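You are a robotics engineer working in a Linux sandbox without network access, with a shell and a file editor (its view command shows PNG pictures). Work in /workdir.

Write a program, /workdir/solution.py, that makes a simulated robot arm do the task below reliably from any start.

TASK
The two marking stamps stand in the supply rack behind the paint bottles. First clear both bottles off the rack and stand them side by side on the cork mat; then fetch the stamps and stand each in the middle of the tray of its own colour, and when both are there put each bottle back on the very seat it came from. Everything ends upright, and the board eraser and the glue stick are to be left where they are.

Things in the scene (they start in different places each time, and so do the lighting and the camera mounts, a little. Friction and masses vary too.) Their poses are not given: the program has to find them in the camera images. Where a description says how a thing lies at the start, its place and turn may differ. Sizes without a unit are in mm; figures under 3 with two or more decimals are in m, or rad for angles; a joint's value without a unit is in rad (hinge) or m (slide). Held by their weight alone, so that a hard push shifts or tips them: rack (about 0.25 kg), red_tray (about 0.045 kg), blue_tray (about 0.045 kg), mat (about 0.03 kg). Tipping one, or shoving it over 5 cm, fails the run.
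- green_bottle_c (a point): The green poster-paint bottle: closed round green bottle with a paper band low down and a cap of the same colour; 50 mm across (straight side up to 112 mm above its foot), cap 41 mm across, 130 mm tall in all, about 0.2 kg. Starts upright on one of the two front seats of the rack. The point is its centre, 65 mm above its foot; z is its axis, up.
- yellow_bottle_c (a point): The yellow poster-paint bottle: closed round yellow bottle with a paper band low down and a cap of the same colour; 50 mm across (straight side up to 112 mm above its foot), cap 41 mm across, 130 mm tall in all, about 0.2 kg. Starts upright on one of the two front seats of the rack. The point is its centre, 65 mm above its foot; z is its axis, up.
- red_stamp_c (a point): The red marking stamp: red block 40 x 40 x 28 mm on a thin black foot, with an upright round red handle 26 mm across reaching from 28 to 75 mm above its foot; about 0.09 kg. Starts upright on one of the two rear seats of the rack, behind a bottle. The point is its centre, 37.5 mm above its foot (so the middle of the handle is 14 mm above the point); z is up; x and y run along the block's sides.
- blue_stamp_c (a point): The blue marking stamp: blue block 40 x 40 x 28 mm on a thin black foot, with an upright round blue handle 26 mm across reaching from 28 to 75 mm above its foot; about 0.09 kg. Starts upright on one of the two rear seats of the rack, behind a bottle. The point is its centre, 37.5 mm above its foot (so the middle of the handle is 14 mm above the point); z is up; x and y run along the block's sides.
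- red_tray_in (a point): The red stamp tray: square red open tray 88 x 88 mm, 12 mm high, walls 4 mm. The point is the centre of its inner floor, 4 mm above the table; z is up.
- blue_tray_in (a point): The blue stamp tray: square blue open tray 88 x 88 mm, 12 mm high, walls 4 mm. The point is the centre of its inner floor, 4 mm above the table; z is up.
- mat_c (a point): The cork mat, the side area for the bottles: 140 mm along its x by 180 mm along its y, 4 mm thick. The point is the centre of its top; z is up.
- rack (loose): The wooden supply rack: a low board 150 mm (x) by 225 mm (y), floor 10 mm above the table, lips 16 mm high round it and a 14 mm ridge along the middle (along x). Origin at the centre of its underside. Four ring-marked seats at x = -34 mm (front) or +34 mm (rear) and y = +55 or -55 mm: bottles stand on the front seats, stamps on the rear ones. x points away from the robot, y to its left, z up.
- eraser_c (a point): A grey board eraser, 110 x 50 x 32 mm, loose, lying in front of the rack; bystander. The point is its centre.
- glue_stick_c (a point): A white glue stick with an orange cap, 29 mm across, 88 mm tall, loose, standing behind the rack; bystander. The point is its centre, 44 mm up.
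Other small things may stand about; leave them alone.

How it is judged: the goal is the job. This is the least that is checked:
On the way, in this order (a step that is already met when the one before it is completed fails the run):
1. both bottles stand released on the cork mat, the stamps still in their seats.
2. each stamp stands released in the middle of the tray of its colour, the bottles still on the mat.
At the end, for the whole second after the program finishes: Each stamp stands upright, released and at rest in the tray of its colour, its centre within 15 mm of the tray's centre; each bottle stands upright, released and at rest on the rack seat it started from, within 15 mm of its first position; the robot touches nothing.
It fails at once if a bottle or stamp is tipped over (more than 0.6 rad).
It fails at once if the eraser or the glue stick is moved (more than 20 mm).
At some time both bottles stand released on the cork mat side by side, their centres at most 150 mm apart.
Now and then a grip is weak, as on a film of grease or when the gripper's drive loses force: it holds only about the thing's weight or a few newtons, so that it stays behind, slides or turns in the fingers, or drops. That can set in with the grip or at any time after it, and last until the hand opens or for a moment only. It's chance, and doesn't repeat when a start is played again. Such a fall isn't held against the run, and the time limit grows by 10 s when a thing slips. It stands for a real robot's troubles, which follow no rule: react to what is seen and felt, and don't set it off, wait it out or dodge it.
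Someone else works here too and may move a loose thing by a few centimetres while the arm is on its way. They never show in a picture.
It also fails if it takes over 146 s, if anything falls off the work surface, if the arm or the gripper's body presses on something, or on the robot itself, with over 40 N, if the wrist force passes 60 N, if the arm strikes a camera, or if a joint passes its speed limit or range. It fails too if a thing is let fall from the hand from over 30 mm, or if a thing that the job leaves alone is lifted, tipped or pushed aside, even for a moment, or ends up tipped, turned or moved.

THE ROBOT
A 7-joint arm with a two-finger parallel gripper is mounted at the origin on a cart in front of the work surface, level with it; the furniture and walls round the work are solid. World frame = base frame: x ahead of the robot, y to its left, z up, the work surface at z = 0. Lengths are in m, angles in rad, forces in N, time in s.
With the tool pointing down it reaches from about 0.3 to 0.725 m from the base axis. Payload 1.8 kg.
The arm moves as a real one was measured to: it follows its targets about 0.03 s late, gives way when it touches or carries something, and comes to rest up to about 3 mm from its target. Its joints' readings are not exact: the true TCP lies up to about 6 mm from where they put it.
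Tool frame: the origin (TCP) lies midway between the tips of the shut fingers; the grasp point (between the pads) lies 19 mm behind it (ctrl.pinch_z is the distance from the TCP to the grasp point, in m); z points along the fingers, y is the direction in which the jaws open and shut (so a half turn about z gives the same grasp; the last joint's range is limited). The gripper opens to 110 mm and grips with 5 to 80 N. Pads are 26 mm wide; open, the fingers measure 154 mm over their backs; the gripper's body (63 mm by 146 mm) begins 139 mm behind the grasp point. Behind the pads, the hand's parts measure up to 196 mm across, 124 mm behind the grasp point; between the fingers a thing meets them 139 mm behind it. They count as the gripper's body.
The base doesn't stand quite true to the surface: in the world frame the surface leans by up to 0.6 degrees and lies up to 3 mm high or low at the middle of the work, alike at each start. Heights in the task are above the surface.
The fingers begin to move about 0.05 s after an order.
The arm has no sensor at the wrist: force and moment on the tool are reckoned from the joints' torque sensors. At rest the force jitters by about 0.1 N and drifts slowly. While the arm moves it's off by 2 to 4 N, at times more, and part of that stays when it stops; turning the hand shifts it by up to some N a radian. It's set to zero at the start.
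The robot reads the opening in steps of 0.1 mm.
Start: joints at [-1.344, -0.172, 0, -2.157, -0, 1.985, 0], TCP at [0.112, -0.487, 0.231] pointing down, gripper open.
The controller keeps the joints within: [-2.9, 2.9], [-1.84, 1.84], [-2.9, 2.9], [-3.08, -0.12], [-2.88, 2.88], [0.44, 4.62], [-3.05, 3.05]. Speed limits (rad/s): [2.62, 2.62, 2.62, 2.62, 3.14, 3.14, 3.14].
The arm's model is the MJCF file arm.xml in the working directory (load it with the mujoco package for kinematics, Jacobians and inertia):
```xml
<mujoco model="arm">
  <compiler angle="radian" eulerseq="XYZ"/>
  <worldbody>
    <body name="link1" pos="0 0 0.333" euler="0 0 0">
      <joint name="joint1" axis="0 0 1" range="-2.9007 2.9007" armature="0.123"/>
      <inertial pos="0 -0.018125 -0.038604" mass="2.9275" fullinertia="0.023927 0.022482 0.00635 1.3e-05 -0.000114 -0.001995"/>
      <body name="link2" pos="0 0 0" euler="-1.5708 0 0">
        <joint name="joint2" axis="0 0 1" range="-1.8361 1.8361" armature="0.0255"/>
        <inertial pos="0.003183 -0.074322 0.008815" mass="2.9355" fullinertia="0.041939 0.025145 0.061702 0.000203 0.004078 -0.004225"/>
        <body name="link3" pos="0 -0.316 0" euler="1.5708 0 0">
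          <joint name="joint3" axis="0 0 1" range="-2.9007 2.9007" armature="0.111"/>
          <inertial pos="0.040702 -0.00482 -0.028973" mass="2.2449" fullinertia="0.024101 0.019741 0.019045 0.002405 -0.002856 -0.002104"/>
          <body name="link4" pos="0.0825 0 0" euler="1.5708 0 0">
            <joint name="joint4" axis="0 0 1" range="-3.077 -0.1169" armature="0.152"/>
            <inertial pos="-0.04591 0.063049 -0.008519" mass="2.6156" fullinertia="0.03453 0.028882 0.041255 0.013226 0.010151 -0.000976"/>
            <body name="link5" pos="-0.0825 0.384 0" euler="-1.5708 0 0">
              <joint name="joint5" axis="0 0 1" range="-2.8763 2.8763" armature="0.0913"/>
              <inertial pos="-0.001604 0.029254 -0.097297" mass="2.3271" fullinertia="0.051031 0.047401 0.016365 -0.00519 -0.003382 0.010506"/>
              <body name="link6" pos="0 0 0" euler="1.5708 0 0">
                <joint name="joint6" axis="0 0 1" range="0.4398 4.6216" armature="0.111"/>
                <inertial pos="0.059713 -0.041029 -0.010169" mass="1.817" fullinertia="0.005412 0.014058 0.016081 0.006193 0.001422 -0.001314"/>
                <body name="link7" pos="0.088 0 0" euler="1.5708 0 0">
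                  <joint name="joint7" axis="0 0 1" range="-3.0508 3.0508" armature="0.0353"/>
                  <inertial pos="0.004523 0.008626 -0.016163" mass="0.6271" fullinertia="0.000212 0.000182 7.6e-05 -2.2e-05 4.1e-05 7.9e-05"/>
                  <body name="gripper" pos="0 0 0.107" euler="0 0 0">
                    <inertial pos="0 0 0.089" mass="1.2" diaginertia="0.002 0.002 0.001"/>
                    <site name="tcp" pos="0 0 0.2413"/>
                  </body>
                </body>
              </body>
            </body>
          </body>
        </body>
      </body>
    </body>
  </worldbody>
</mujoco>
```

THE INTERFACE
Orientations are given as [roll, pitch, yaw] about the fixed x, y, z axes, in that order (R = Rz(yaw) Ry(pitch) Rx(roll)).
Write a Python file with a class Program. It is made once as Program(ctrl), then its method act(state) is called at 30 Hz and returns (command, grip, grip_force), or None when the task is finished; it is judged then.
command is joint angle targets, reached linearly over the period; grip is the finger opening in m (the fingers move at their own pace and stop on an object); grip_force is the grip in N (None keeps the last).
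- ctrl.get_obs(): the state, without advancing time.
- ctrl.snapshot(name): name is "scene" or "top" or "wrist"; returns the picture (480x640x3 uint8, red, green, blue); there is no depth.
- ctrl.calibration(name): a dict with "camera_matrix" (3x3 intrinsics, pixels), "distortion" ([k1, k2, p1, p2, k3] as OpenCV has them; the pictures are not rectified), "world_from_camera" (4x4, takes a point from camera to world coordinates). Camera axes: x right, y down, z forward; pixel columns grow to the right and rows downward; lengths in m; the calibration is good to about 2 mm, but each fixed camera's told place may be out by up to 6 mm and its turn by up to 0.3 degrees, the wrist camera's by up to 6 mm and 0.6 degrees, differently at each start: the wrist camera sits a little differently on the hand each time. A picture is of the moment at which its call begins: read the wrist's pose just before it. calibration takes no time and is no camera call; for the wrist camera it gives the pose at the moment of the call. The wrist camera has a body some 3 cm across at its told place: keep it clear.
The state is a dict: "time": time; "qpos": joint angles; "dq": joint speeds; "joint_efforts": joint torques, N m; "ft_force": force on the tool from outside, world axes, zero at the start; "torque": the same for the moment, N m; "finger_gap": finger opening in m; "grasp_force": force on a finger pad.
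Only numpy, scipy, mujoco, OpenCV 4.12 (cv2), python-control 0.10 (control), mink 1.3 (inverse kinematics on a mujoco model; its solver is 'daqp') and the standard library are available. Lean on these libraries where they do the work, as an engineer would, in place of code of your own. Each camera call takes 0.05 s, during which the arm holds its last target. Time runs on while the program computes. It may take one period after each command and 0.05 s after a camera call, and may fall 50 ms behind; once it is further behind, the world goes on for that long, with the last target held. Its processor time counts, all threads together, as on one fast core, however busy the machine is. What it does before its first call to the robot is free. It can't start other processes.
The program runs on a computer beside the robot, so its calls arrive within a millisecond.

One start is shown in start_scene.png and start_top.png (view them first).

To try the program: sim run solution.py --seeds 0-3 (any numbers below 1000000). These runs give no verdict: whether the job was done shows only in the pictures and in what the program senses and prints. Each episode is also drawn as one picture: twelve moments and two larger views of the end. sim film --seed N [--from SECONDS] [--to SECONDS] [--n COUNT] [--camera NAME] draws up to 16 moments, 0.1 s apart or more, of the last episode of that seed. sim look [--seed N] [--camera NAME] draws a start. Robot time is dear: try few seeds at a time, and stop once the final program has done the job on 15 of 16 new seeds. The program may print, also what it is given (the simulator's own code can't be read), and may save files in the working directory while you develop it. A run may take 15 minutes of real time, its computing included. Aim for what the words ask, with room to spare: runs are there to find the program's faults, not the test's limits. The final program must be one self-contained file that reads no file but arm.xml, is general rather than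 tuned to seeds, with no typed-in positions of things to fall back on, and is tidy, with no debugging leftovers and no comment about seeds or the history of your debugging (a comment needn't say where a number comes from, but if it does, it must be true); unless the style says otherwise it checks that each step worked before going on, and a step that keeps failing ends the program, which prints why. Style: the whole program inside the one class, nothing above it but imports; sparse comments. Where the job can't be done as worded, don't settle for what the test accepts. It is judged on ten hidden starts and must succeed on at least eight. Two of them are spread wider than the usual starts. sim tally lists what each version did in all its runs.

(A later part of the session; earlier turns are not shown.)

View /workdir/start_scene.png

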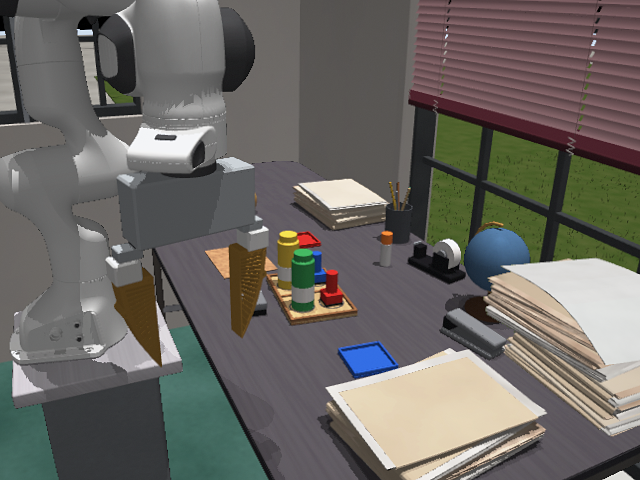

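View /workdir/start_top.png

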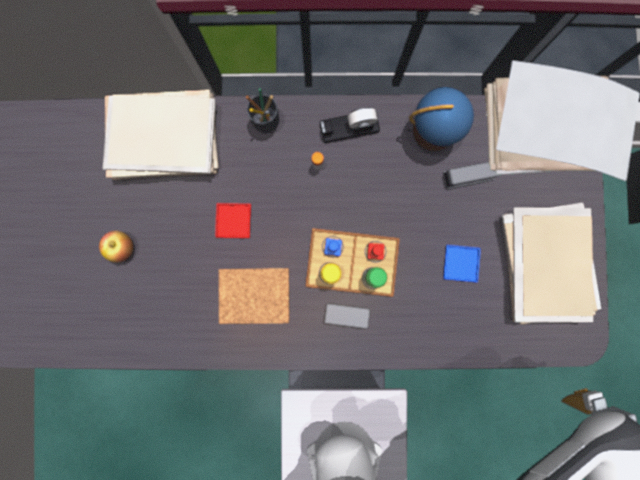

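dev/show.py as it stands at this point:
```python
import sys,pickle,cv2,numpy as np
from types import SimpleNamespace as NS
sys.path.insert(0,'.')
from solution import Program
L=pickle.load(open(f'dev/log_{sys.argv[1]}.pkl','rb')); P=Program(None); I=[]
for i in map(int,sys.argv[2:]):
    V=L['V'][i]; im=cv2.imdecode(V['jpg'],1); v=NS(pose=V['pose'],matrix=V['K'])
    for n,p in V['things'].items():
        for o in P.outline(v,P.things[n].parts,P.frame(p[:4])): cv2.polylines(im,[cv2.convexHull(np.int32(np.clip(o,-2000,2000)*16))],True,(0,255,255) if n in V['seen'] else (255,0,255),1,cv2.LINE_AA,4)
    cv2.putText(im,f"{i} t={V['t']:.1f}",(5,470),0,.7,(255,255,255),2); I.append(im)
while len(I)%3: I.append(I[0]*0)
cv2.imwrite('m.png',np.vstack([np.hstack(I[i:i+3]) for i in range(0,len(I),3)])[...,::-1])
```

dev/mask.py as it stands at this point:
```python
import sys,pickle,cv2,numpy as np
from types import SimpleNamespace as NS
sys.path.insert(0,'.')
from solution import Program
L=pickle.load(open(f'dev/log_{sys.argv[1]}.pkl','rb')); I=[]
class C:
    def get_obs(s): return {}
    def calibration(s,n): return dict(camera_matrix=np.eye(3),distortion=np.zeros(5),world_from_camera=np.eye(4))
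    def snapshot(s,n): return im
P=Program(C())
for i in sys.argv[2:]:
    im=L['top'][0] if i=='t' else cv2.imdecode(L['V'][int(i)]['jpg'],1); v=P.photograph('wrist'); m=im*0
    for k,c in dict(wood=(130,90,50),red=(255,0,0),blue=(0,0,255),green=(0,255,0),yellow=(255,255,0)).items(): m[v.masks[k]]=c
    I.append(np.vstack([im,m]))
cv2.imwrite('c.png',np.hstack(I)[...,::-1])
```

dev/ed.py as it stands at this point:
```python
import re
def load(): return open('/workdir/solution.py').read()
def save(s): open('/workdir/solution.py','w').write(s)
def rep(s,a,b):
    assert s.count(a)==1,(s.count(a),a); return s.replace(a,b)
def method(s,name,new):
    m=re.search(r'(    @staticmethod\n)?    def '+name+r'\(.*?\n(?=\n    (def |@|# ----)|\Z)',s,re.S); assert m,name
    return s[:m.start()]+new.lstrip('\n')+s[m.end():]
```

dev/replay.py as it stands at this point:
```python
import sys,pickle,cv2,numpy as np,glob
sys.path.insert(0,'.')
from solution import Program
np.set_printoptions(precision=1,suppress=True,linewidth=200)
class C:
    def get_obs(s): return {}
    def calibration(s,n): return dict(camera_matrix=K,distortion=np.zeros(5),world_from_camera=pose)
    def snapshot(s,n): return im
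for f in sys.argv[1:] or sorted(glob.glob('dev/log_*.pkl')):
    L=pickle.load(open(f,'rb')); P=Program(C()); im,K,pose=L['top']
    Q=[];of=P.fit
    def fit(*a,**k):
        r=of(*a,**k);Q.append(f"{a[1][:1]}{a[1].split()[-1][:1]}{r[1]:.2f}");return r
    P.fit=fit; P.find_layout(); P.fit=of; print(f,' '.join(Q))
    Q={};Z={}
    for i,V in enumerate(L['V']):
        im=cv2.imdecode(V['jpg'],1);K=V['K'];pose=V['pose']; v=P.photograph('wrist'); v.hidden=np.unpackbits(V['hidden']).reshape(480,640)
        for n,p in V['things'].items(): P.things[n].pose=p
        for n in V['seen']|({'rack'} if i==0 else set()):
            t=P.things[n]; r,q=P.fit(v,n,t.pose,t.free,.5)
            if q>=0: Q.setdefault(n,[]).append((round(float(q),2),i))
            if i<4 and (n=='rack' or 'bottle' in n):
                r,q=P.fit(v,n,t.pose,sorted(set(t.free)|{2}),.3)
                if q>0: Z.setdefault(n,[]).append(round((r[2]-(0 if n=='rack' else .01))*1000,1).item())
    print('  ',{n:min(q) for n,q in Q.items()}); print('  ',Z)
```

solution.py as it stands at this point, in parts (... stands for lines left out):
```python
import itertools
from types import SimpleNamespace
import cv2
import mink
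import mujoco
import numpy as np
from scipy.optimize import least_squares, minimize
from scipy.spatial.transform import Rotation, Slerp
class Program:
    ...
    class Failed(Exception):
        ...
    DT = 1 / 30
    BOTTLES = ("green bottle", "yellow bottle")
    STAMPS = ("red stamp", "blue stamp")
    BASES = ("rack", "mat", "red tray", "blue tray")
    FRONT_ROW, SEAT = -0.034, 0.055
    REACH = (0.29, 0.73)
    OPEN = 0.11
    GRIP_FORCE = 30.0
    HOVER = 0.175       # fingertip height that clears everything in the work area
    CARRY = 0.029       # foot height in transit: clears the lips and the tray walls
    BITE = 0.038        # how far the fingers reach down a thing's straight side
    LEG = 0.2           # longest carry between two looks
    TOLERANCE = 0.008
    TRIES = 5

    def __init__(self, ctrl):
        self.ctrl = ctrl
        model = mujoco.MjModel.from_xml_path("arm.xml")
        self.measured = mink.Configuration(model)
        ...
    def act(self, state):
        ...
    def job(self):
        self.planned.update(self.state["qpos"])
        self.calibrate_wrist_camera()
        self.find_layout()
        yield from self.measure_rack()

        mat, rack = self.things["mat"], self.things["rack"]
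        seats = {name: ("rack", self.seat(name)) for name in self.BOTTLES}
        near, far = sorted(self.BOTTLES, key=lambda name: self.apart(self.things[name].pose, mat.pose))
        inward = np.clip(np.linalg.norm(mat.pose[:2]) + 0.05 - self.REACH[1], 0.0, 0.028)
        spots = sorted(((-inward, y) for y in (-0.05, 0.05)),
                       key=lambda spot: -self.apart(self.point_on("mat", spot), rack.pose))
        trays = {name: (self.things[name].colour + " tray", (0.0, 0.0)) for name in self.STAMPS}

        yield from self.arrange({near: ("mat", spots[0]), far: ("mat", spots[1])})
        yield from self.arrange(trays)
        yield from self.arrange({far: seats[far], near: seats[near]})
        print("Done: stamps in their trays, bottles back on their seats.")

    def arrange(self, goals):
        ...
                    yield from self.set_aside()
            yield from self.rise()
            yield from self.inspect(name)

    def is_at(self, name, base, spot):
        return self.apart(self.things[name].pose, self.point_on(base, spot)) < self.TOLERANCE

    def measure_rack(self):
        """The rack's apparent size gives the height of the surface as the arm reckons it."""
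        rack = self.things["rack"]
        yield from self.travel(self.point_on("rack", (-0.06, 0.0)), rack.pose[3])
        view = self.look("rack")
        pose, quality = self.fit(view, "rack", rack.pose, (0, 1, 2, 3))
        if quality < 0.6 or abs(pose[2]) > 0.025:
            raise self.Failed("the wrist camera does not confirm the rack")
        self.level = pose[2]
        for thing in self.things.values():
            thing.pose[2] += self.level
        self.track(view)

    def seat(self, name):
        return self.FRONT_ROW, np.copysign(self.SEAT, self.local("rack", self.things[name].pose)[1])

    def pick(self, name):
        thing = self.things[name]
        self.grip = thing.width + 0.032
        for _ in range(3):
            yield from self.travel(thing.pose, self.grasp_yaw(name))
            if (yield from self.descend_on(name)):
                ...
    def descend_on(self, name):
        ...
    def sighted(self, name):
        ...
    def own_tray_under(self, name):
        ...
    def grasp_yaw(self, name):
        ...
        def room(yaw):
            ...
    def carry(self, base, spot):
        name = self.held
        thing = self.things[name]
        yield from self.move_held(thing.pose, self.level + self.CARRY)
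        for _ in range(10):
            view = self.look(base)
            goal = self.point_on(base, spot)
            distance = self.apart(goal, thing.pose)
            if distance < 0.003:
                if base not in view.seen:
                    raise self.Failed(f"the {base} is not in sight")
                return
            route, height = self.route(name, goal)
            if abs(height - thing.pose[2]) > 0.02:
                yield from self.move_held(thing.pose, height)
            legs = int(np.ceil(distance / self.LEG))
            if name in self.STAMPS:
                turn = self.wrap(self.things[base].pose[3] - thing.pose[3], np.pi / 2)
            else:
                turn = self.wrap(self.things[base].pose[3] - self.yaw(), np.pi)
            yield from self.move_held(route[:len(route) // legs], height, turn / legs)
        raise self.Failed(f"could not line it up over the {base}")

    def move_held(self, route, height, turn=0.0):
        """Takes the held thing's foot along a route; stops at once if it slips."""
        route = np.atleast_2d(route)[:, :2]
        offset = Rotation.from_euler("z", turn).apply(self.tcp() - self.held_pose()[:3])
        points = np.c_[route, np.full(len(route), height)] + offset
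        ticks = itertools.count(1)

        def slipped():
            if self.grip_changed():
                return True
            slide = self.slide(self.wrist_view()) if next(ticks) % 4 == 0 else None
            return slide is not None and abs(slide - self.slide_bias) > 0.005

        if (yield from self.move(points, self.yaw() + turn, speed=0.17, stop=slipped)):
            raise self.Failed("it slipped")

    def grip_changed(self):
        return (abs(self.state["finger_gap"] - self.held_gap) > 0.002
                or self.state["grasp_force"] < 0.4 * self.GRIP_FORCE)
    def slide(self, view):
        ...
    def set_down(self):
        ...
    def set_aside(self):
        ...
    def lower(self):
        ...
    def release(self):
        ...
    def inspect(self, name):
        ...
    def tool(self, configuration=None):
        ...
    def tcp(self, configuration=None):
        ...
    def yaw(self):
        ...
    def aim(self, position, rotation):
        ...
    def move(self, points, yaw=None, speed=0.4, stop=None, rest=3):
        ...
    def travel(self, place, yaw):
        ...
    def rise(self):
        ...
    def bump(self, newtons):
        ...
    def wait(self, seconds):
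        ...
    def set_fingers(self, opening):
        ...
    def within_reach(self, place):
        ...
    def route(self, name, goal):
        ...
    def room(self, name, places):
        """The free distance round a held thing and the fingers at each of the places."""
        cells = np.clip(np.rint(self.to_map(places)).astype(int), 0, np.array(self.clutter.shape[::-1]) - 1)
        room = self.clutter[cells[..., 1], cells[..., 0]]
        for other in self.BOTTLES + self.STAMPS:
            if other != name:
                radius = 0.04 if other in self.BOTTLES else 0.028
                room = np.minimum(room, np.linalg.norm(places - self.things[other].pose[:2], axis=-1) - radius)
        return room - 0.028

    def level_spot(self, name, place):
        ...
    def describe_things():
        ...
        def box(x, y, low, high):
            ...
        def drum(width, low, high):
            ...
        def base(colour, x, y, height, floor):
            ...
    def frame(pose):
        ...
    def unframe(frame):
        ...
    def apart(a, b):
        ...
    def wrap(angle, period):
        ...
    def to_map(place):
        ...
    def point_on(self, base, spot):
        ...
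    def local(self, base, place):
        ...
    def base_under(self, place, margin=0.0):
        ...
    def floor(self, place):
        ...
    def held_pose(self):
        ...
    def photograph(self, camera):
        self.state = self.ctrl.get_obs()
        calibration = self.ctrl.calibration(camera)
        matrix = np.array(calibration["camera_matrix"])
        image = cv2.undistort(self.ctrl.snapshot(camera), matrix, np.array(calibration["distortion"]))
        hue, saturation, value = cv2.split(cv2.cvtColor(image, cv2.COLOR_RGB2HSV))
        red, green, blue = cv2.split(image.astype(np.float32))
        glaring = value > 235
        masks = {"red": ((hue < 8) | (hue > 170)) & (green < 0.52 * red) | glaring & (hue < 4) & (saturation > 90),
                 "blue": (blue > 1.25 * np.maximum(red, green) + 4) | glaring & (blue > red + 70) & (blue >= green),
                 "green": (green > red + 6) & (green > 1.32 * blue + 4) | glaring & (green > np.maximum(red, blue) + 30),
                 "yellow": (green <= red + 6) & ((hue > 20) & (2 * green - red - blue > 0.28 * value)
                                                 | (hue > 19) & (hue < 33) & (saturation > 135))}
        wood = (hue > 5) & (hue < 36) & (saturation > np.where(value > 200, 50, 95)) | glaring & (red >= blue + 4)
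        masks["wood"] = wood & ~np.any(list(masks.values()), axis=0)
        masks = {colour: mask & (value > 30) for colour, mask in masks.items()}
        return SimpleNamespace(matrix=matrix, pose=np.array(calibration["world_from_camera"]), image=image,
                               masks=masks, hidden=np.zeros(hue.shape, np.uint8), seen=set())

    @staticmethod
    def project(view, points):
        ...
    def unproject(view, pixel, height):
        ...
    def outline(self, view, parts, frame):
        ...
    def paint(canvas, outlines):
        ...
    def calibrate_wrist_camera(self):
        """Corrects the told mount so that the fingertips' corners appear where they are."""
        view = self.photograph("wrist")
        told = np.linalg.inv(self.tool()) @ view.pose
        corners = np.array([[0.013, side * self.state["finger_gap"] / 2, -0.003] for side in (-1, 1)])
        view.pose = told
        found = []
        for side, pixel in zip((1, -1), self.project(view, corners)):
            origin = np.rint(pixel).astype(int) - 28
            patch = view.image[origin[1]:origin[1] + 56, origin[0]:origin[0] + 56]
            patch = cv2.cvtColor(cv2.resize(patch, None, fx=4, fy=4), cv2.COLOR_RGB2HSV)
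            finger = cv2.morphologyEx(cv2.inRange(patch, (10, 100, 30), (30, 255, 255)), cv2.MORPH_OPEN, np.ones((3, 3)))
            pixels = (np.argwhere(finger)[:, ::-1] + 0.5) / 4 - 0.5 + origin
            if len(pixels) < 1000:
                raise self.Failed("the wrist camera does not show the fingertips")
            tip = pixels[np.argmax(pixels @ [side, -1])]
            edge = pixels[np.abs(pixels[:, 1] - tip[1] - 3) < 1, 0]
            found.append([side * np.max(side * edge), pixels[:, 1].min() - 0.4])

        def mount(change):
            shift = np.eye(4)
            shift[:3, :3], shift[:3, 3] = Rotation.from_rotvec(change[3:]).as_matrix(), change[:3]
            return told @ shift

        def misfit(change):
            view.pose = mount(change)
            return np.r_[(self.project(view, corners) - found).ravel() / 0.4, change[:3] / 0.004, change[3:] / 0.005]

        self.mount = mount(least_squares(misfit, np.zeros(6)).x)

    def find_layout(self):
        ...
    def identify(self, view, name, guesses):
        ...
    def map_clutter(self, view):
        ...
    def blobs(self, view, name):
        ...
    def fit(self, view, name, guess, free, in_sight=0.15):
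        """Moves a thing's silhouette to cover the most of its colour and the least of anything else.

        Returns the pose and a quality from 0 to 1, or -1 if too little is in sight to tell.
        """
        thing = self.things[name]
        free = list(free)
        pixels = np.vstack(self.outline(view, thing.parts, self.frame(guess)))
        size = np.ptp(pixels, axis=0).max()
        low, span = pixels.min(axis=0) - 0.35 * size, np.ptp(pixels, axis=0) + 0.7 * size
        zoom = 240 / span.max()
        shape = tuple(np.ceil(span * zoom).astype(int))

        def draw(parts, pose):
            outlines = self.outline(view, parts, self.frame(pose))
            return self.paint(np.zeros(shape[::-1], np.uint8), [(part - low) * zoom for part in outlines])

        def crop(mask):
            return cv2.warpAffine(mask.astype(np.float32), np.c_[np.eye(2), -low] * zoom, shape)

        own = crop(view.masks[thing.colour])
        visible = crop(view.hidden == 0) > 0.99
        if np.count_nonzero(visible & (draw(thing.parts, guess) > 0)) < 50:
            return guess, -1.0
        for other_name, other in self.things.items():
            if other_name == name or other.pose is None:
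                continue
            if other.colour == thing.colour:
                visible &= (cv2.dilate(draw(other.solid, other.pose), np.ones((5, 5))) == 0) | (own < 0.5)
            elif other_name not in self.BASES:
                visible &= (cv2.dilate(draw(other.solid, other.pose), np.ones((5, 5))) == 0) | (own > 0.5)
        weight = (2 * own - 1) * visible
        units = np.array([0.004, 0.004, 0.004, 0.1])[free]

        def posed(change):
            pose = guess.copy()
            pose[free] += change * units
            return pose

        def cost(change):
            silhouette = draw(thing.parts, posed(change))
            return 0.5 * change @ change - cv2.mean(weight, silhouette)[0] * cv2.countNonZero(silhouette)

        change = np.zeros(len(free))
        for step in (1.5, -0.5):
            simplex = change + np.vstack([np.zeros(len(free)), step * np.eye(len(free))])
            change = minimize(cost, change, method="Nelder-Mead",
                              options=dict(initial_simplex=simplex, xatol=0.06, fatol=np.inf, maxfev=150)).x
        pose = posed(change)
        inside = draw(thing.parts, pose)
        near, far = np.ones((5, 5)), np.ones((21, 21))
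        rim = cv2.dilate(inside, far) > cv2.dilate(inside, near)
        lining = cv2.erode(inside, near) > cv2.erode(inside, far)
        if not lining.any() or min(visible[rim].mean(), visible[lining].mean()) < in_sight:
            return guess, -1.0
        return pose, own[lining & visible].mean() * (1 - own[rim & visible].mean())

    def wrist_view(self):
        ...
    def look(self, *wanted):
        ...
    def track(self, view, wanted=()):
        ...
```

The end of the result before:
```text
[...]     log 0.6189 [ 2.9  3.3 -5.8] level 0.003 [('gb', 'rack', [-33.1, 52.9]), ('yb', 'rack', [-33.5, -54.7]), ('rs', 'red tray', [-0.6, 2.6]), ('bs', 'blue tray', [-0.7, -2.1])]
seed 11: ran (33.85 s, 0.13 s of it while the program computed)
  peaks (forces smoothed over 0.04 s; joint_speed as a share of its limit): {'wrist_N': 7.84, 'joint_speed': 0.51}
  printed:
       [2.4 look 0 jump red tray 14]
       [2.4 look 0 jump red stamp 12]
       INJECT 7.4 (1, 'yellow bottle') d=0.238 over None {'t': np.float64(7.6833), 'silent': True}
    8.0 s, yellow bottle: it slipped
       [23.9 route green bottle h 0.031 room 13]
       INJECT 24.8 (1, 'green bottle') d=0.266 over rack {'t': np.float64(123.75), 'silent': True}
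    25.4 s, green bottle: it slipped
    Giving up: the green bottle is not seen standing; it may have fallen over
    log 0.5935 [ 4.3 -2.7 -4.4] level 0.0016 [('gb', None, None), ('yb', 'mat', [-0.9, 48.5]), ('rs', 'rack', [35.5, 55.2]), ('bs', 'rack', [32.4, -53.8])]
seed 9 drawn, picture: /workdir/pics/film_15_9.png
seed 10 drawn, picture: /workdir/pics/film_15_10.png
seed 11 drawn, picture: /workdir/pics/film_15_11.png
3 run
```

```bash
cd /workdir; awk '$1>24.5' dev/log_0.5935.txt | cut -c1-200; awk '$1>86.5&&$1<99' dev/log_0.6189.txt | grep -v "held.*-1.0"| cut -c1-170; python - <<'E'
import pickle
print([(i,round(v['t'],1)) for i,v in enumerate(pickle.load(open('dev/log_0.5935.pkl','rb'))['V'])][-7:])
E
python dev/show.py 0.5935 -6 -5 -4 -3 -2 -1; mv m.png m1.png; python dev/show.py 0.6189 62 63 64 66 69 70;  python dev/mask.py 0.6469 15 22 54
```

View /workdir/m1.png

View /workdir/m.png

View /workdir/c.png

```text
24.67   held green bottle [ 0.   0.  -0.6] 0.98
24.85   held green bottle [ 0.   0.  -0.6] 0.98
25.03   held green bottle [ 0.   0.  -2.9] 0.9
25.22   held green bottle [ 0.   0.  16.9] 0.65
25.57 look 17 [0.5153 0.0098 0.1037] rack 0.8 q0.98; red tray 3.2 q1.00; blue tray 1.1 q1.00; red stamp 0.7 q0.99; blue stamp 0.4 q0.99
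25.57   held green bottle [ 11.6  13.9 -11.4] 0.54
29.08 look 18 [0.5154 0.0112 0.1762] rack 1.2 q0.99; red tray 2.3 q1.00; blue tray 1.4 q1.00; *green bottle 0.0 q-1.00; red stamp 0.3 q0.97; blue stamp 0.2 q0.97
30.20 look 19 [ 0.4643 -0.0881  0.1762] rack 1.2 q0.98; blue tray 1.0 q1.00; *green bottle 0.0 q-1.00; red stamp 0.7 q1.00; blue stamp 0.8 q0.99
31.42 look 20 [0.4644 0.1108 0.1757] rack 2.1 q0.97; mat 0.8 q0.91; red tray 1.1 q1.00; *green bottle 0.0 q-1.00; yellow bottle 0.2 q1.00; red stamp 2.0 q0.99; blue stamp 1.6 q0.99
32.50 look 21 [ 0.4149 -0.0377  0.1759] rack 1.5 q0.97; mat 1.0 q0.81; blue tray 1.7 q1.00; *green bottle 0.0 q-1.00; blue stamp 1.8 q0.99
86.55   held blue stamp [0.  0.  0.6] 1.0
86.73   held blue stamp [0.  0.  0.6] 1.0
86.92   held blue stamp [0.  0.  0.7] 1.0
87.10   held blue stamp [0.  0.  2.6] 0.99
87.98 look 61 [0.3915 0.3971 0.0681] *blue tray 6.9 q1.00
87.98 route 48 0.032 0.159
88.98 look 62 [0.3882 0.4029 0.0681] *blue tray 6.5 q1.00
88.98 route 48 0.032 0.156
89.98 look 63 [0.3849 0.4086 0.0681] *blue tray 6.7 q1.00
89.98 route 48 0.032 0.152
90.98 look 64 [0.3818 0.4143 0.0681] *blue tray 6.5 q1.00
90.98 route 48 0.032 0.151
91.98 look 65 [0.3782 0.42   0.0681] *blue tray 6.7 q1.00
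91.98 route 48 0.032 0.147
92.98 look 66 [0.3748 0.4257 0.0681] *blue tray 6.6 q1.00
92.98 route 48 0.032 0.144
93.98 look 67 [0.3712 0.4312 0.0681] *blue tray 6.5 q1.00
93.98 route 48 0.032 0.14
95.18 look 68 [0.3676 0.4367 0.0681] blue tray 6.7 q1.00
97.13 look 69 [0.3676 0.4371 0.1777] *blue tray 1.0 q1.00
98.45 look 70 [0.3173 0.1961 0.1771] *blue tray 1.9 q0.99; *blue stamp 7.2 q0.77; *blue stamp 0.2 q0.78
98.45 INSPECT blue stamp [ 0.3763  0.4313  0.007  -0.0085] blue tray [  9.678 -10.908]
98.45 PICK blue stamp [ 0.3763  0.4313  0.007  -0.0085] level 0.00297098414304928
[(15, 22.9), (16, 23.9), (17, 25.6), (18, 29.1), (19, 30.2), (20, 31.4), (21, 32.5)]
```

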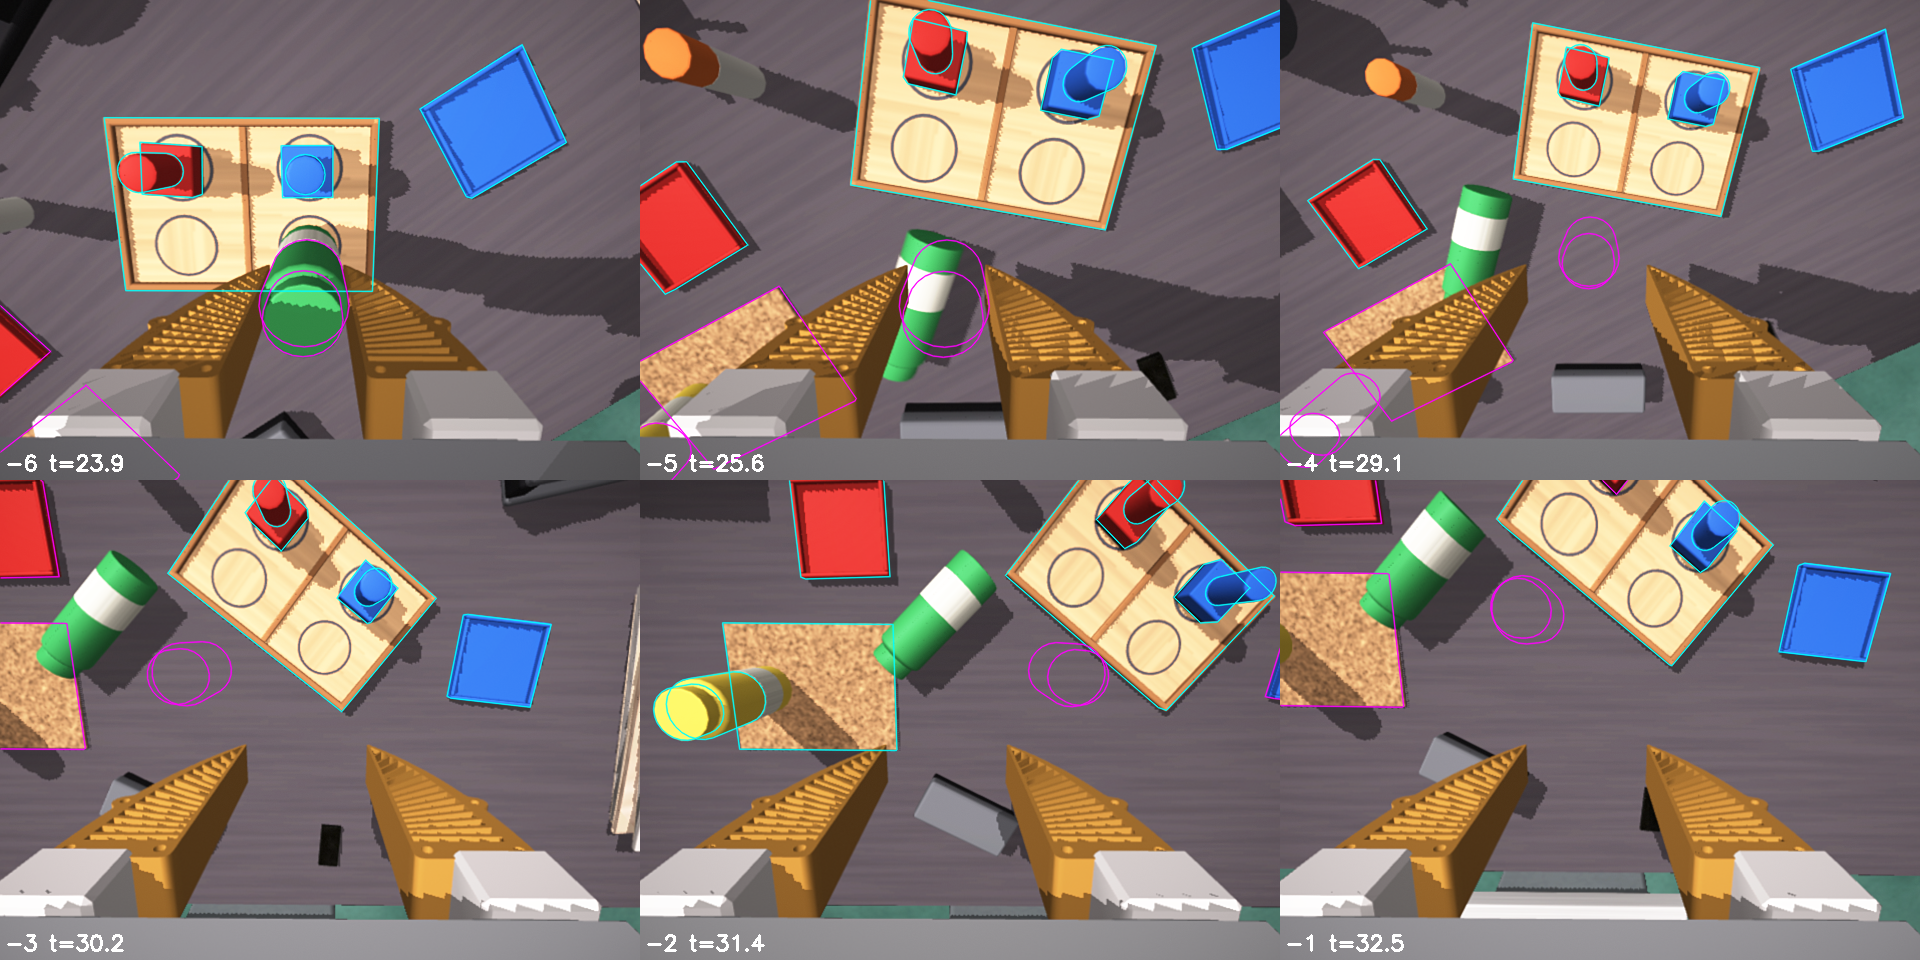

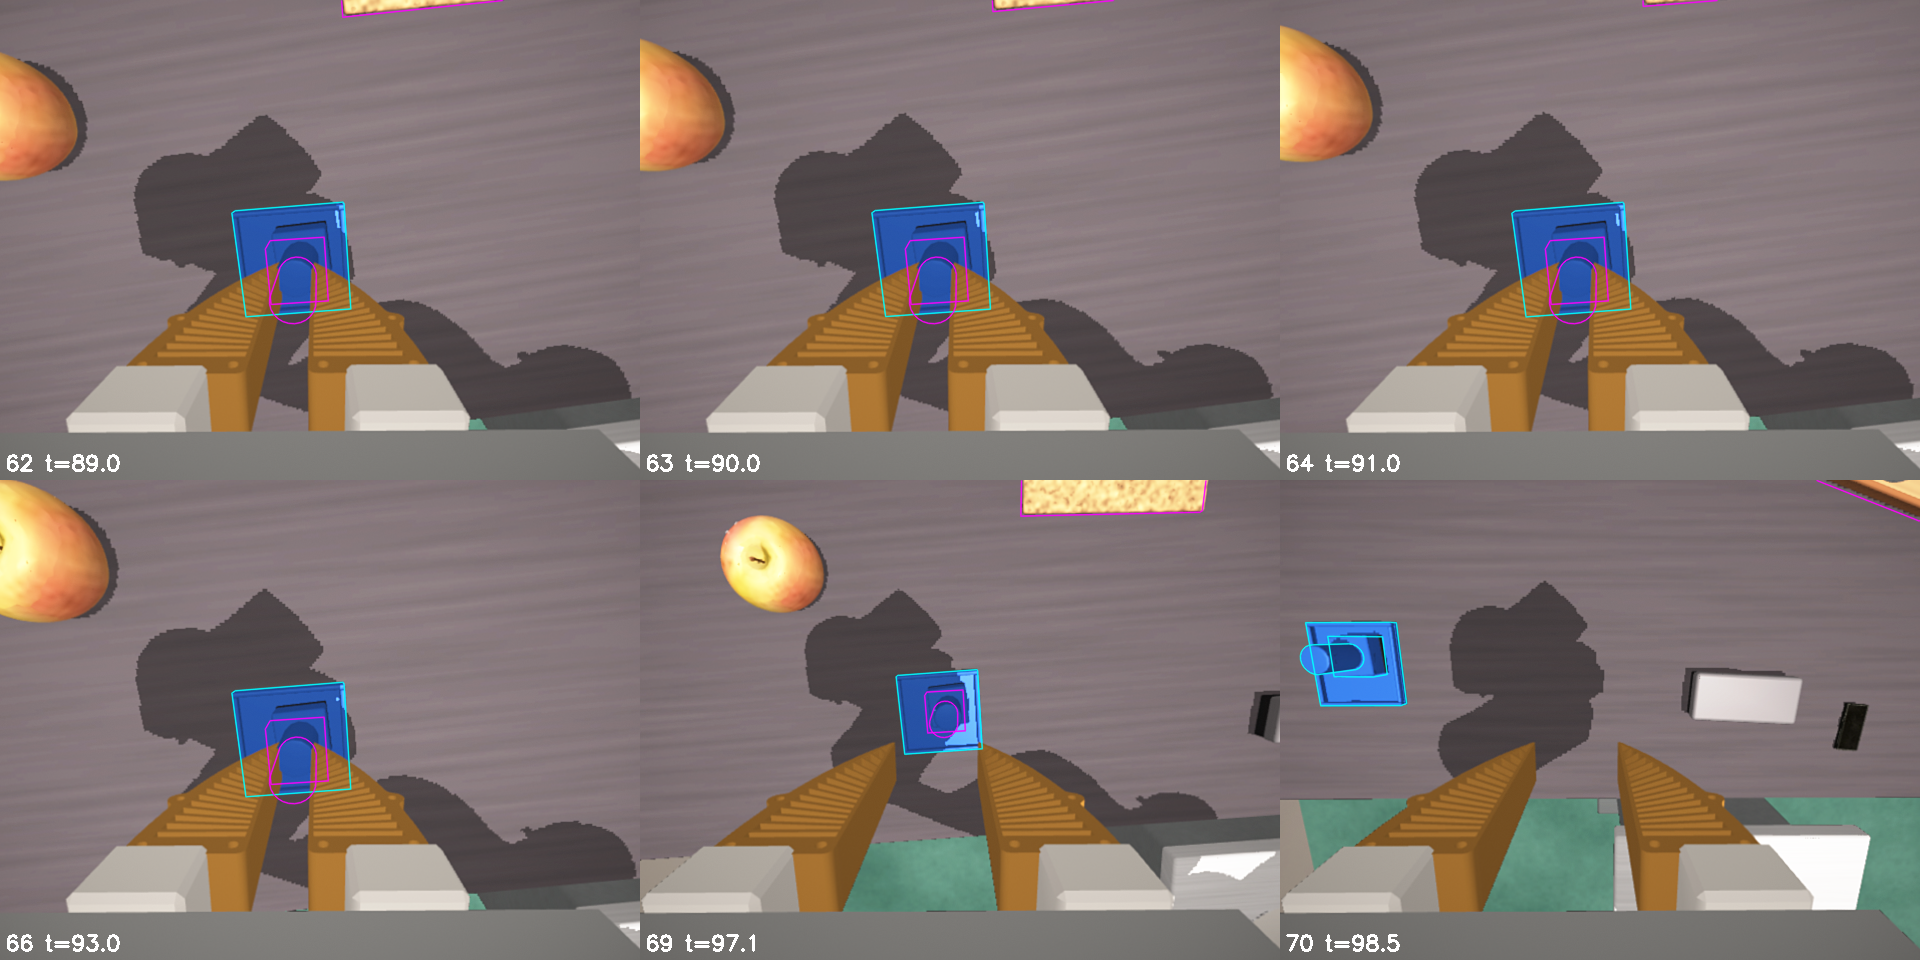

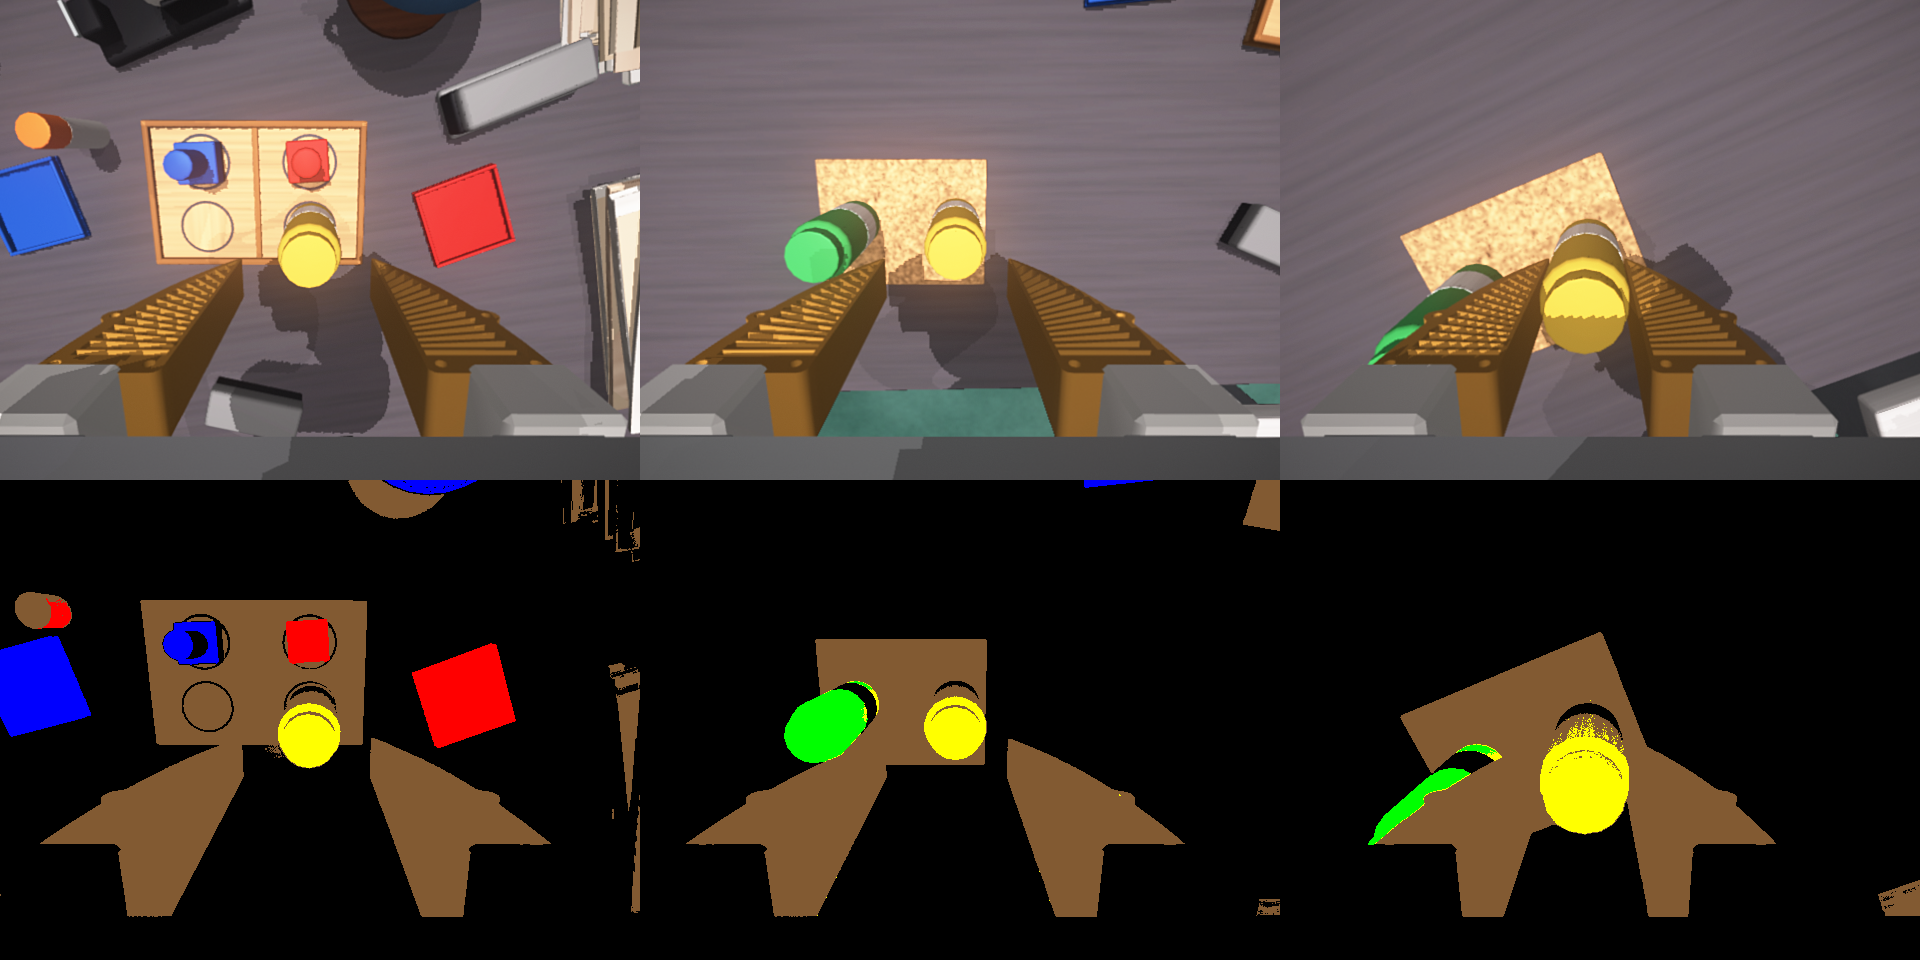

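```bash
cd /workdir; python - <<'E'
import sys; sys.path.insert(0,'dev')
from ed import *
s=load()
s=rep(s,'/ 2, -0.003] for side','/ 2, -0.002] for side')
s=rep(s,"TOLERANCE = 0.008","TOLERANCE = 0.007")
s=rep(s,"next(ticks) % 4","next(ticks) % 3"); s=rep(s,"speed=0.17, stop=slipped","speed=0.18, stop=slipped")
s=rep(s,'''        for _ in range(10):
            view = self.look(base)
            goal = self.point_on(base, spot)
            distance = self.apart(goal, thing.pose)
            if distance < 0.003:
                if base not in view.seen:
                    raise self.Failed(f"the {base} is not in sight")
                return
''','''        nudges = 0
        for _ in range(10):
            view = self.look(base)
            goal = self.point_on(base, spot)
            distance = self.apart(goal, thing.pose)
            if distance < 0.003:
                if base not in view.seen:
                    raise self.Failed(f"the {base} is not in sight")
                return
            # A goal that keeps moving away is being pushed by a thing that has slid down unseen.
            nudges += 2 if 0.005 < distance < 0.06 else distance < 0.06
            if nudges > 4:
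                break
''')
s=rep(s,'''        return SimpleNamespace(matrix=matrix, pose=np.array(calibration["world_from_camera"]), image=image,
                               masks, hidden''' if False else '''        masks = {colour: mask & (value > 30) for colour, mask in masks.items()}
''','''        masks = {colour: mask & (value > 30) for colour, mask in masks.items()}
        # Glare turns shaded yellow brown and shaded blue purple; such pixels are no evidence either way.
        unsure = {"yellow": (hue > 15) & (hue < 21) & (saturation > 120) & ~masks["yellow"],
                  "blue": (blue > 1.2 * green + 4) & (blue > 0.9 * red) & ~masks["blue"]}
''')
s=rep(s,"masks=masks, hidden","masks=masks, unsure=unsure, hidden")
s=rep(s,"        visible = crop(view.hidden == 0) > 0.99\n","        visible = crop((view.hidden == 0) & np.logical_not(view.unsure.get(thing.colour, False))) > 0.99\n")
s=method(s,'measure_rack','''
    def measure_rack(self):
        """Ties the top picture to the arm's reckoning: the rack's apparent size gives the surface's height."""
        rack = self.things["rack"]
        yield from self.travel(self.point_on("rack", (-0.06, 0.0)), rack.pose[3])
        from_top = {name: self.things[name].pose[:2].copy() for name in self.BASES}
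        view = self.look("rack")
        pose, quality = self.fit(view, "rack", rack.pose, (0, 1, 2, 3))
        if quality < 0.6 or abs(pose[2]) > 0.025:
            raise self.Failed("the wrist camera does not confirm the rack")
        self.level = pose[2]
        for thing in self.things.values():
            thing.pose[2] += self.level
        self.track(view, ["rack"])
        shifts = [self.things[name].pose[:2] - from_top[name] for name in self.BASES if name in view.seen]
        self.map_shift = np.clip(np.median(shifts, axis=0), -0.012, 0.012)
''')
s=rep(s,"np.rint(self.to_map(places))","np.rint(self.to_map(places - self.map_shift))")
save(s)
E
python dev/replay.py dev/log_0.6469.pkl dev/log_0.5779.pkl dev/log_0.6189.pkl dev/log_0.6016.pkl dev/log_0.5935.pkl 2>&1 | head -5; sed -i 's/P.things\[n\].pose=p$/P.things[n].pose=p[:4]/' dev/replay.py;  python dev/replay.py dev/log_0.6469.pkl dev/log_0.5779.pkl dev/log_0.6189.pkl dev/log_0.6016.pkl dev/log_0.5935.pkl; cat solution.py | sed -n 1,260p
```

```text
dev/log_0.6469.pkl rr0.40 rr0.21 rr0.95 rr0.95 gb-1.00 gb0.87 yb0.88 rs0.64 rs-1.00 bs0.84 mm1.00 mm0.05 rt0.99 bt0.88
   {'blue tray': (0.85, 41), 'red stamp': (0.96, 1), 'blue stamp': (0.99, 0), 'green bottle': (0.97, 22), 'red tray': (1.0, 0), 'rack': (0.9, 50), 'yellow bottle': (1.0, 2), 'mat': (0.97, 21)}
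   {'green bottle': [-0.8, 0.8, 2.4, 2.7], 'rack': [1.3, 1.5, 2.0, 2.3], 'yellow bottle': [0.8, 1.6]}
dev/log_0.5779.pkl rr0.12 rr0.40 rr0.98 rr0.99 gb-1.00 gb0.83 yb0.94 rs0.76 rs-1.00 bs0.81 mm0.00 mm1.00 rt0.97 bt0.92
Traceback (most recent call last):
dev/log_0.6469.pkl rr0.40 rr0.21 rr0.95 rr0.95 gb-1.00 gb0.87 yb0.88 rs0.64 rs-1.00 bs0.84 mm1.00 mm0.05 rt0.99 bt0.88
   {'green bottle': (0.97, 22), 'blue stamp': (0.99, 0), 'red stamp': (0.96, 1), 'blue tray': (0.85, 41), 'red tray': (1.0, 0), 'rack': (0.9, 50), 'yellow bottle': (1.0, 2), 'mat': (0.97, 21)}
   {'green bottle': [-0.8, 0.8, 2.4, 2.7], 'rack': [1.3, 1.5, 2.0, 2.3], 'yellow bottle': [0.8, 1.6]}
dev/log_0.5779.pkl rr0.12 rr0.40 rr0.98 rr0.99 gb-1.00 gb0.83 yb0.94 rs0.76 rs-1.00 bs0.81 mm0.00 mm1.00 rt0.97 bt0.92
   {'yellow bottle': (0.99, 9), 'green bottle': (0.97, 0), 'red stamp': (0.95, 1), 'rack': (0.97, 15), 'mat': (1.0, 0), 'blue stamp': (0.95, 16), 'red tray': (1.0, 7), 'blue tray': (1.0, 8)}
   {'yellow bottle': [-0.4], 'green bottle': [-2.6, -2.4, -0.6, -0.1], 'rack': [-0.3, -0.6, -0.1, -0.1]}
dev/log_0.6189.pkl rr0.10 rr0.38 rr0.92 rr0.92 gb-1.00 gb0.85 yb0.93 rs-1.00 rs0.74 bs0.89 mm0.03 mm1.00 rt0.98 bt0.88
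   {'yellow bottle': (0.97, 0), 'green bottle': (0.97, 3), 'blue stamp': (0.97, 28), 'red stamp': (0.97, 0), 'red tray': (1.0, 0), 'rack': (0.97, 19), 'mat': (0.99, 20), 'blue tray': (1.0, 61)}
   {'yellow bottle': [2.2, 2.0, 2.6, 2.5], 'green bottle': [0.8, 1.4, 2.0, 3.2], 'rack': [3.0, 1.8, 2.2, 2.5]}
dev/log_0.6016.pkl rr0.38 rr0.34 rr0.97 rr0.97 gb-1.00 gb0.86 yb0.83 rs0.70 rs0.00 bs0.87 mm0.99 mm0.20 rt0.99 bt0.90
   {'yellow bottle': (0.98, 0), 'blue stamp': (0.96, 0), 'blue tray': (1.0, 0), 'rack': (0.95, 38), 'mat': (0.99, 35), 'green bottle': (0.96, 0), 'red stamp': (0.96, 0), 'red tray': (1.0, 0)}
   {'yellow bottle': [-2.7, -1.5, -0.1, -0.1], 'rack': [-0.6, 0.2, 0.3, 0.4], 'green bottle': [-1.6, -2.8, 0.5, -0.5]}
dev/log_0.5935.pkl rr0.39 rr0.89 rr0.89 gb0.88 gb-1.00 yb0.94 rs-1.00 rs0.84 bs0.97 mm1.00 rt0.98 bt0.87
   {'yellow bottle': (0.98, 3), 'green bottle': (0.97, 0), 'blue stamp': (0.99, 0), 'red stamp': (0.97, 0), 'blue tray': (1.0, 0), 'red tray': (1.0, 0), 'rack': (0.97, 20), 'mat': (0.91, 20)}
   {'yellow bottle': [-0.3, 0.1, 1.4, 1.5], 'green bottle': [-0.1, -2.2, 1.2, 1.4], 'rack': [1.6, 1.4, 2.6, 1.9]}
import itertools
from types import SimpleNamespace

import cv2
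import mink
import mujoco
import numpy as np
from scipy.optimize import least_squares, minimize
from scipy.spatial.transform import Rotation, Slerp


class Program:
    """Parks the bottles on the mat, stands the stamps in their trays, puts the bottles back.

    A thing's pose is [x, y, z, yaw] of the middle of its underside.
    Every action is a generator that yields once per control period.
    """

    class Failed(Exception):
        """A step did not work and may be tried again."""

    DT = 1 / 30
    BOTTLES = ("green bottle", "yellow bottle")
    STAMPS = ("red stamp", "blue stamp")
    BASES = ("rack", "mat", "red tray", "blue tray")
    FRONT_ROW, SEAT = -0.034, 0.055
    REACH = (0.29, 0.73)
    OPEN = 0.11
    GRIP_FORCE = 30.0
    HOVER = 0.175       # fingertip height that clears everything in the work area
    CARRY = 0.029       # foot height in transit: clears the lips and the tray walls
    BITE = 0.038        # how far the fingers reach down a thing's straight side
    LEG = 0.2           # longest carry between two looks
    TOLERANCE = 0.007
    TRIES = 5

    def __init__(self, ctrl):
        self.ctrl = ctrl
        model = mujoco.MjModel.from_xml_path("arm.xml")
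        self.measured = mink.Configuration(model)
        self.planned = mink.Configuration(model)
        self.reach_task = mink.FrameTask("tcp", "site", position_cost=1.0, orientation_cost=0.3)
        self.elbow_task = mink.PostureTask(model, cost=[0, 0, 0.01, 0, 0, 0, 0])
        self.elbow_task.set_target(np.zeros(7))
        self.limits = [mink.ConfigurationLimit(model, min_distance_from_limits=0.03)]
        self.things = self.describe_things()
        self.level = 0.0
        self.grip = self.OPEN
        self.held = None
        self.in_hand = None
        self.steps = self.job()

    def act(self, state):
        self.state = state
        try:
            next(self.steps)
        except StopIteration:
            return None
        except self.Failed as why:
            print(f"Giving up: {why}")
            return None
        return self.planned.q, self.grip, self.GRIP_FORCE

    # ---- the job ----

    def job(self):
        self.planned.update(self.state["qpos"])
        self.calibrate_wrist_camera()
        self.find_layout()
        yield from self.measure_rack()

        mat, rack = self.things["mat"], self.things["rack"]
        seats = {name: ("rack", self.seat(name)) for name in self.BOTTLES}
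        near, far = sorted(self.BOTTLES, key=lambda name: self.apart(self.things[name].pose, mat.pose))
        inward = np.clip(np.linalg.norm(mat.pose[:2]) + 0.05 - self.REACH[1], 0.0, 0.028)
        spots = sorted(((-inward, y) for y in (-0.05, 0.05)),
                       key=lambda spot: -self.apart(self.point_on("mat", spot), rack.pose))
        trays = {name: (self.things[name].colour + " tray", (0.0, 0.0)) for name in self.STAMPS}

        yield from self.arrange({near: ("mat", spots[0]), far: ("mat", spots[1])})
        yield from self.arrange(trays)
        yield from self.arrange({far: seats[far], near: seats[near]})
        print("Done: stamps in their trays, bottles back on their seats.")

    def arrange(self, goals):
        """Moves things until each has been seen standing at its goal."""
        tries = dict.fromkeys(goals, 0)
        while waiting := [name for name in goals if not self.is_at(name, *goals[name])]:
            name = waiting[0]
            if tries[name] == self.TRIES:
                raise self.Failed(f"the {name} is not on the {goals[name][0]} after {self.TRIES} tries")
            tries[name] += 1
            try:
                yield from self.pick(name)
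                yield from self.carry(*goals[name])
                yield from self.set_down()
            except self.Failed as why:
                print(f"{self.state['time']:.1f} s, {name}: {why}")
                if self.held:
                    yield from self.set_aside()
            yield from self.rise()
            yield from self.inspect(name)

    def is_at(self, name, base, spot):
        return self.apart(self.things[name].pose, self.point_on(base, spot)) < self.TOLERANCE

    def measure_rack(self):
        """Ties the top picture to the arm's reckoning: the rack's apparent size gives the surface's height."""
        rack = self.things["rack"]
        yield from self.travel(self.point_on("rack", (-0.06, 0.0)), rack.pose[3])
        from_top = {name: self.things[name].pose[:2].copy() for name in self.BASES}
        view = self.look("rack")
        pose, quality = self.fit(view, "rack", rack.pose, (0, 1, 2, 3))
        if quality < 0.6 or abs(pose[2]) > 0.025:
            raise self.Failed("the wrist camera does not confirm the rack")
        self.level = pose[2]
        for thing in self.things.values():
            thing.pose[2] += self.level
        self.track(view, ["rack"])
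        shifts = [self.things[name].pose[:2] - from_top[name] for name in self.BASES if name in view.seen]
        self.map_shift = np.clip(np.median(shifts, axis=0), -0.012, 0.012)

    def seat(self, name):
        return self.FRONT_ROW, np.copysign(self.SEAT, self.local("rack", self.things[name].pose)[1])

    def pick(self, name):
        thing = self.things[name]
        self.grip = thing.width + 0.032
        for _ in range(3):
            yield from self.travel(thing.pose, self.grasp_yaw(name))
            if (yield from self.descend_on(name)):
                break
        else:
            raise self.Failed("could not line up the fingers")

        yield from self.set_fingers(0.0)
        if not -0.006 < self.state["finger_gap"] - thing.width < 0.003:
            yield from self.set_fingers(thing.width + 0.032)
            raise self.Failed("the fingers did not close on it")
        view = self.look(self.own_tray_under(name) or name)
        self.held, self.held_gap = name, self.state["finger_gap"]
        self.in_hand = np.linalg.inv(self.tool()) @ self.frame(thing.pose)
        self.slide_bias = np.clip(self.slide(view) or 0.0, -0.005, 0.005)

    def descend_on(self, name):
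        """Brings the open fingers down round a thing in stages; False if it is found too far to one side."""
        thing = self.things[name]
        for _ in range(5):
            if not self.sighted(name):
                raise self.Failed("not in sight under the hand")
            miss, height = self.apart(thing.pose, self.tcp()), self.tcp()[2] - thing.pose[2]
            if miss > 0.01:
                return False
            if miss < 0.004 and height < thing.shoulder - self.BITE + 0.005:
                return True
            stage = thing.height + 0.03 if height > thing.height + 0.05 else thing.shoulder - self.BITE
            if (yield from self.move(thing.pose[:3] + [0, 0, stage], speed=0.12, stop=self.bump(12.0))):
                raise self.Failed("the fingers met something on the way down")
        return False

    def sighted(self, name):
        """Looks for a thing from above, where a stamp in its own tray can only be followed by the tray."""
        tray = self.own_tray_under(name)
        return (tray or name) in self.look(tray or name).seen

    def own_tray_under(self, name):
        thing = self.things[name]
        tray = thing.colour + " tray"
        return tray if name in self.STAMPS and self.base_under(thing.pose) == tray else None

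    def grasp_yaw(self, name):
        """The turn nearest to that of the base below which keeps the open fingers clear of the neighbours."""
        pose = self.things[name].pose
        base = self.base_under(pose)
        square = self.wrap(self.things[base].pose[3], np.pi if base in ("rack", "mat") else np.pi / 2) if base else 0.0

        def room(yaw):
            jaw = np.array([-np.sin(yaw), np.cos(yaw)]) * (self.things[name].width / 2 + 0.027)
            return min(self.apart(pose[:2] + side * jaw, self.things[other].pose) - self.things[other].width / 2
                       for other in self.BOTTLES + self.STAMPS if other != name for side in (-1, 1))

        return max(square + np.arange(-4, 5) * np.pi / 8,
                   key=lambda yaw: min(room(yaw), 0.028) - 0.002 * abs(yaw - square))

    def carry(self, base, spot):
        name = self.held
        thing = self.things[name]
        yield from self.move_held(thing.pose, self.level + self.CARRY)
        nudges = 0
        for _ in range(10):
            view = self.look(base)
            goal = self.point_on(base, spot)
            distance = self.apart(goal, thing.pose)
            if distance < 0.003:
                if base not in view.seen:
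                    raise self.Failed(f"the {base} is not in sight")
                return
            # A goal that keeps moving away is being pushed by a thing that has slid down unseen.
            nudges += 2 if 0.005 < distance < 0.06 else distance < 0.06
            if nudges > 4:
                break
            route, height = self.route(name, goal)
            if abs(height - thing.pose[2]) > 0.02:
                yield from self.move_held(thing.pose, height)
            legs = int(np.ceil(distance / self.LEG))
            if name in self.STAMPS:
                turn = self.wrap(self.things[base].pose[3] - thing.pose[3], np.pi / 2)
            else:
                turn = self.wrap(self.things[base].pose[3] - self.yaw(), np.pi)
            yield from self.move_held(route[:len(route) // legs], height, turn / legs)
        raise self.Failed(f"could not line it up over the {base}")

    def move_held(self, route, height, turn=0.0):
        """Takes the held thing's foot along a route; stops at once if it slips."""
        route = np.atleast_2d(route)[:, :2]
        offset = Rotation.from_euler("z", turn).apply(self.tcp() - self.held_pose()[:3])
        points = np.c_[route, np.full(len(route), height)] + offset
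        ticks = itertools.count(1)

        def slipped():
            if self.grip_changed():
                return True
            slide = self.slide(self.wrist_view()) if next(ticks) % 3 == 0 else None
            return slide is not None and abs(slide - self.slide_bias) > 0.005

        if (yield from self.move(points, self.yaw() + turn, speed=0.18, stop=slipped)):
            raise self.Failed("it slipped")

    def grip_changed(self):
        return (abs(self.state["finger_gap"] - self.held_gap) > 0.002
                or self.state["grasp_force"] < 0.4 * self.GRIP_FORCE)

    def slide(self, view):
        """How far the held thing is seen to hang from where it was gripped; None if it can't be seen."""
        expected = self.held_pose()
        pose, quality = self.fit(view, self.held, expected, (2,), in_sight=0.07)
        return None if quality < 0 else np.inf if quality < 0.5 else expected[2] - pose[2]

    def set_down(self):
        yield from self.lower()
        pose = self.held_pose()
        if pose[2] - self.floor(pose) > 0.008:
            raise self.Failed("it touched down too early")
        yield from self.release()

    def set_aside(self):
        """Stands a badly held thing on the nearest level spot, to be gripped anew."""
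        yield from self.wait(0.2)
        if self.state["finger_gap"] > 0.01:
            pose, quality = self.fit(self.look(), self.held, self.held_pose(), (0, 1, 2))
            if quality > 0.6:
                self.in_hand = np.linalg.inv(self.tool()) @ self.frame(pose)
            pose = self.held_pose()
            shift = self.level_spot(self.held, pose[:2]) - pose[:2]
            if shift.any():
                yield from self.move(self.tcp(self.planned) + [*shift, 0], speed=0.06)
            yield from self.lower()
        yield from self.release()

    def lower(self):
```

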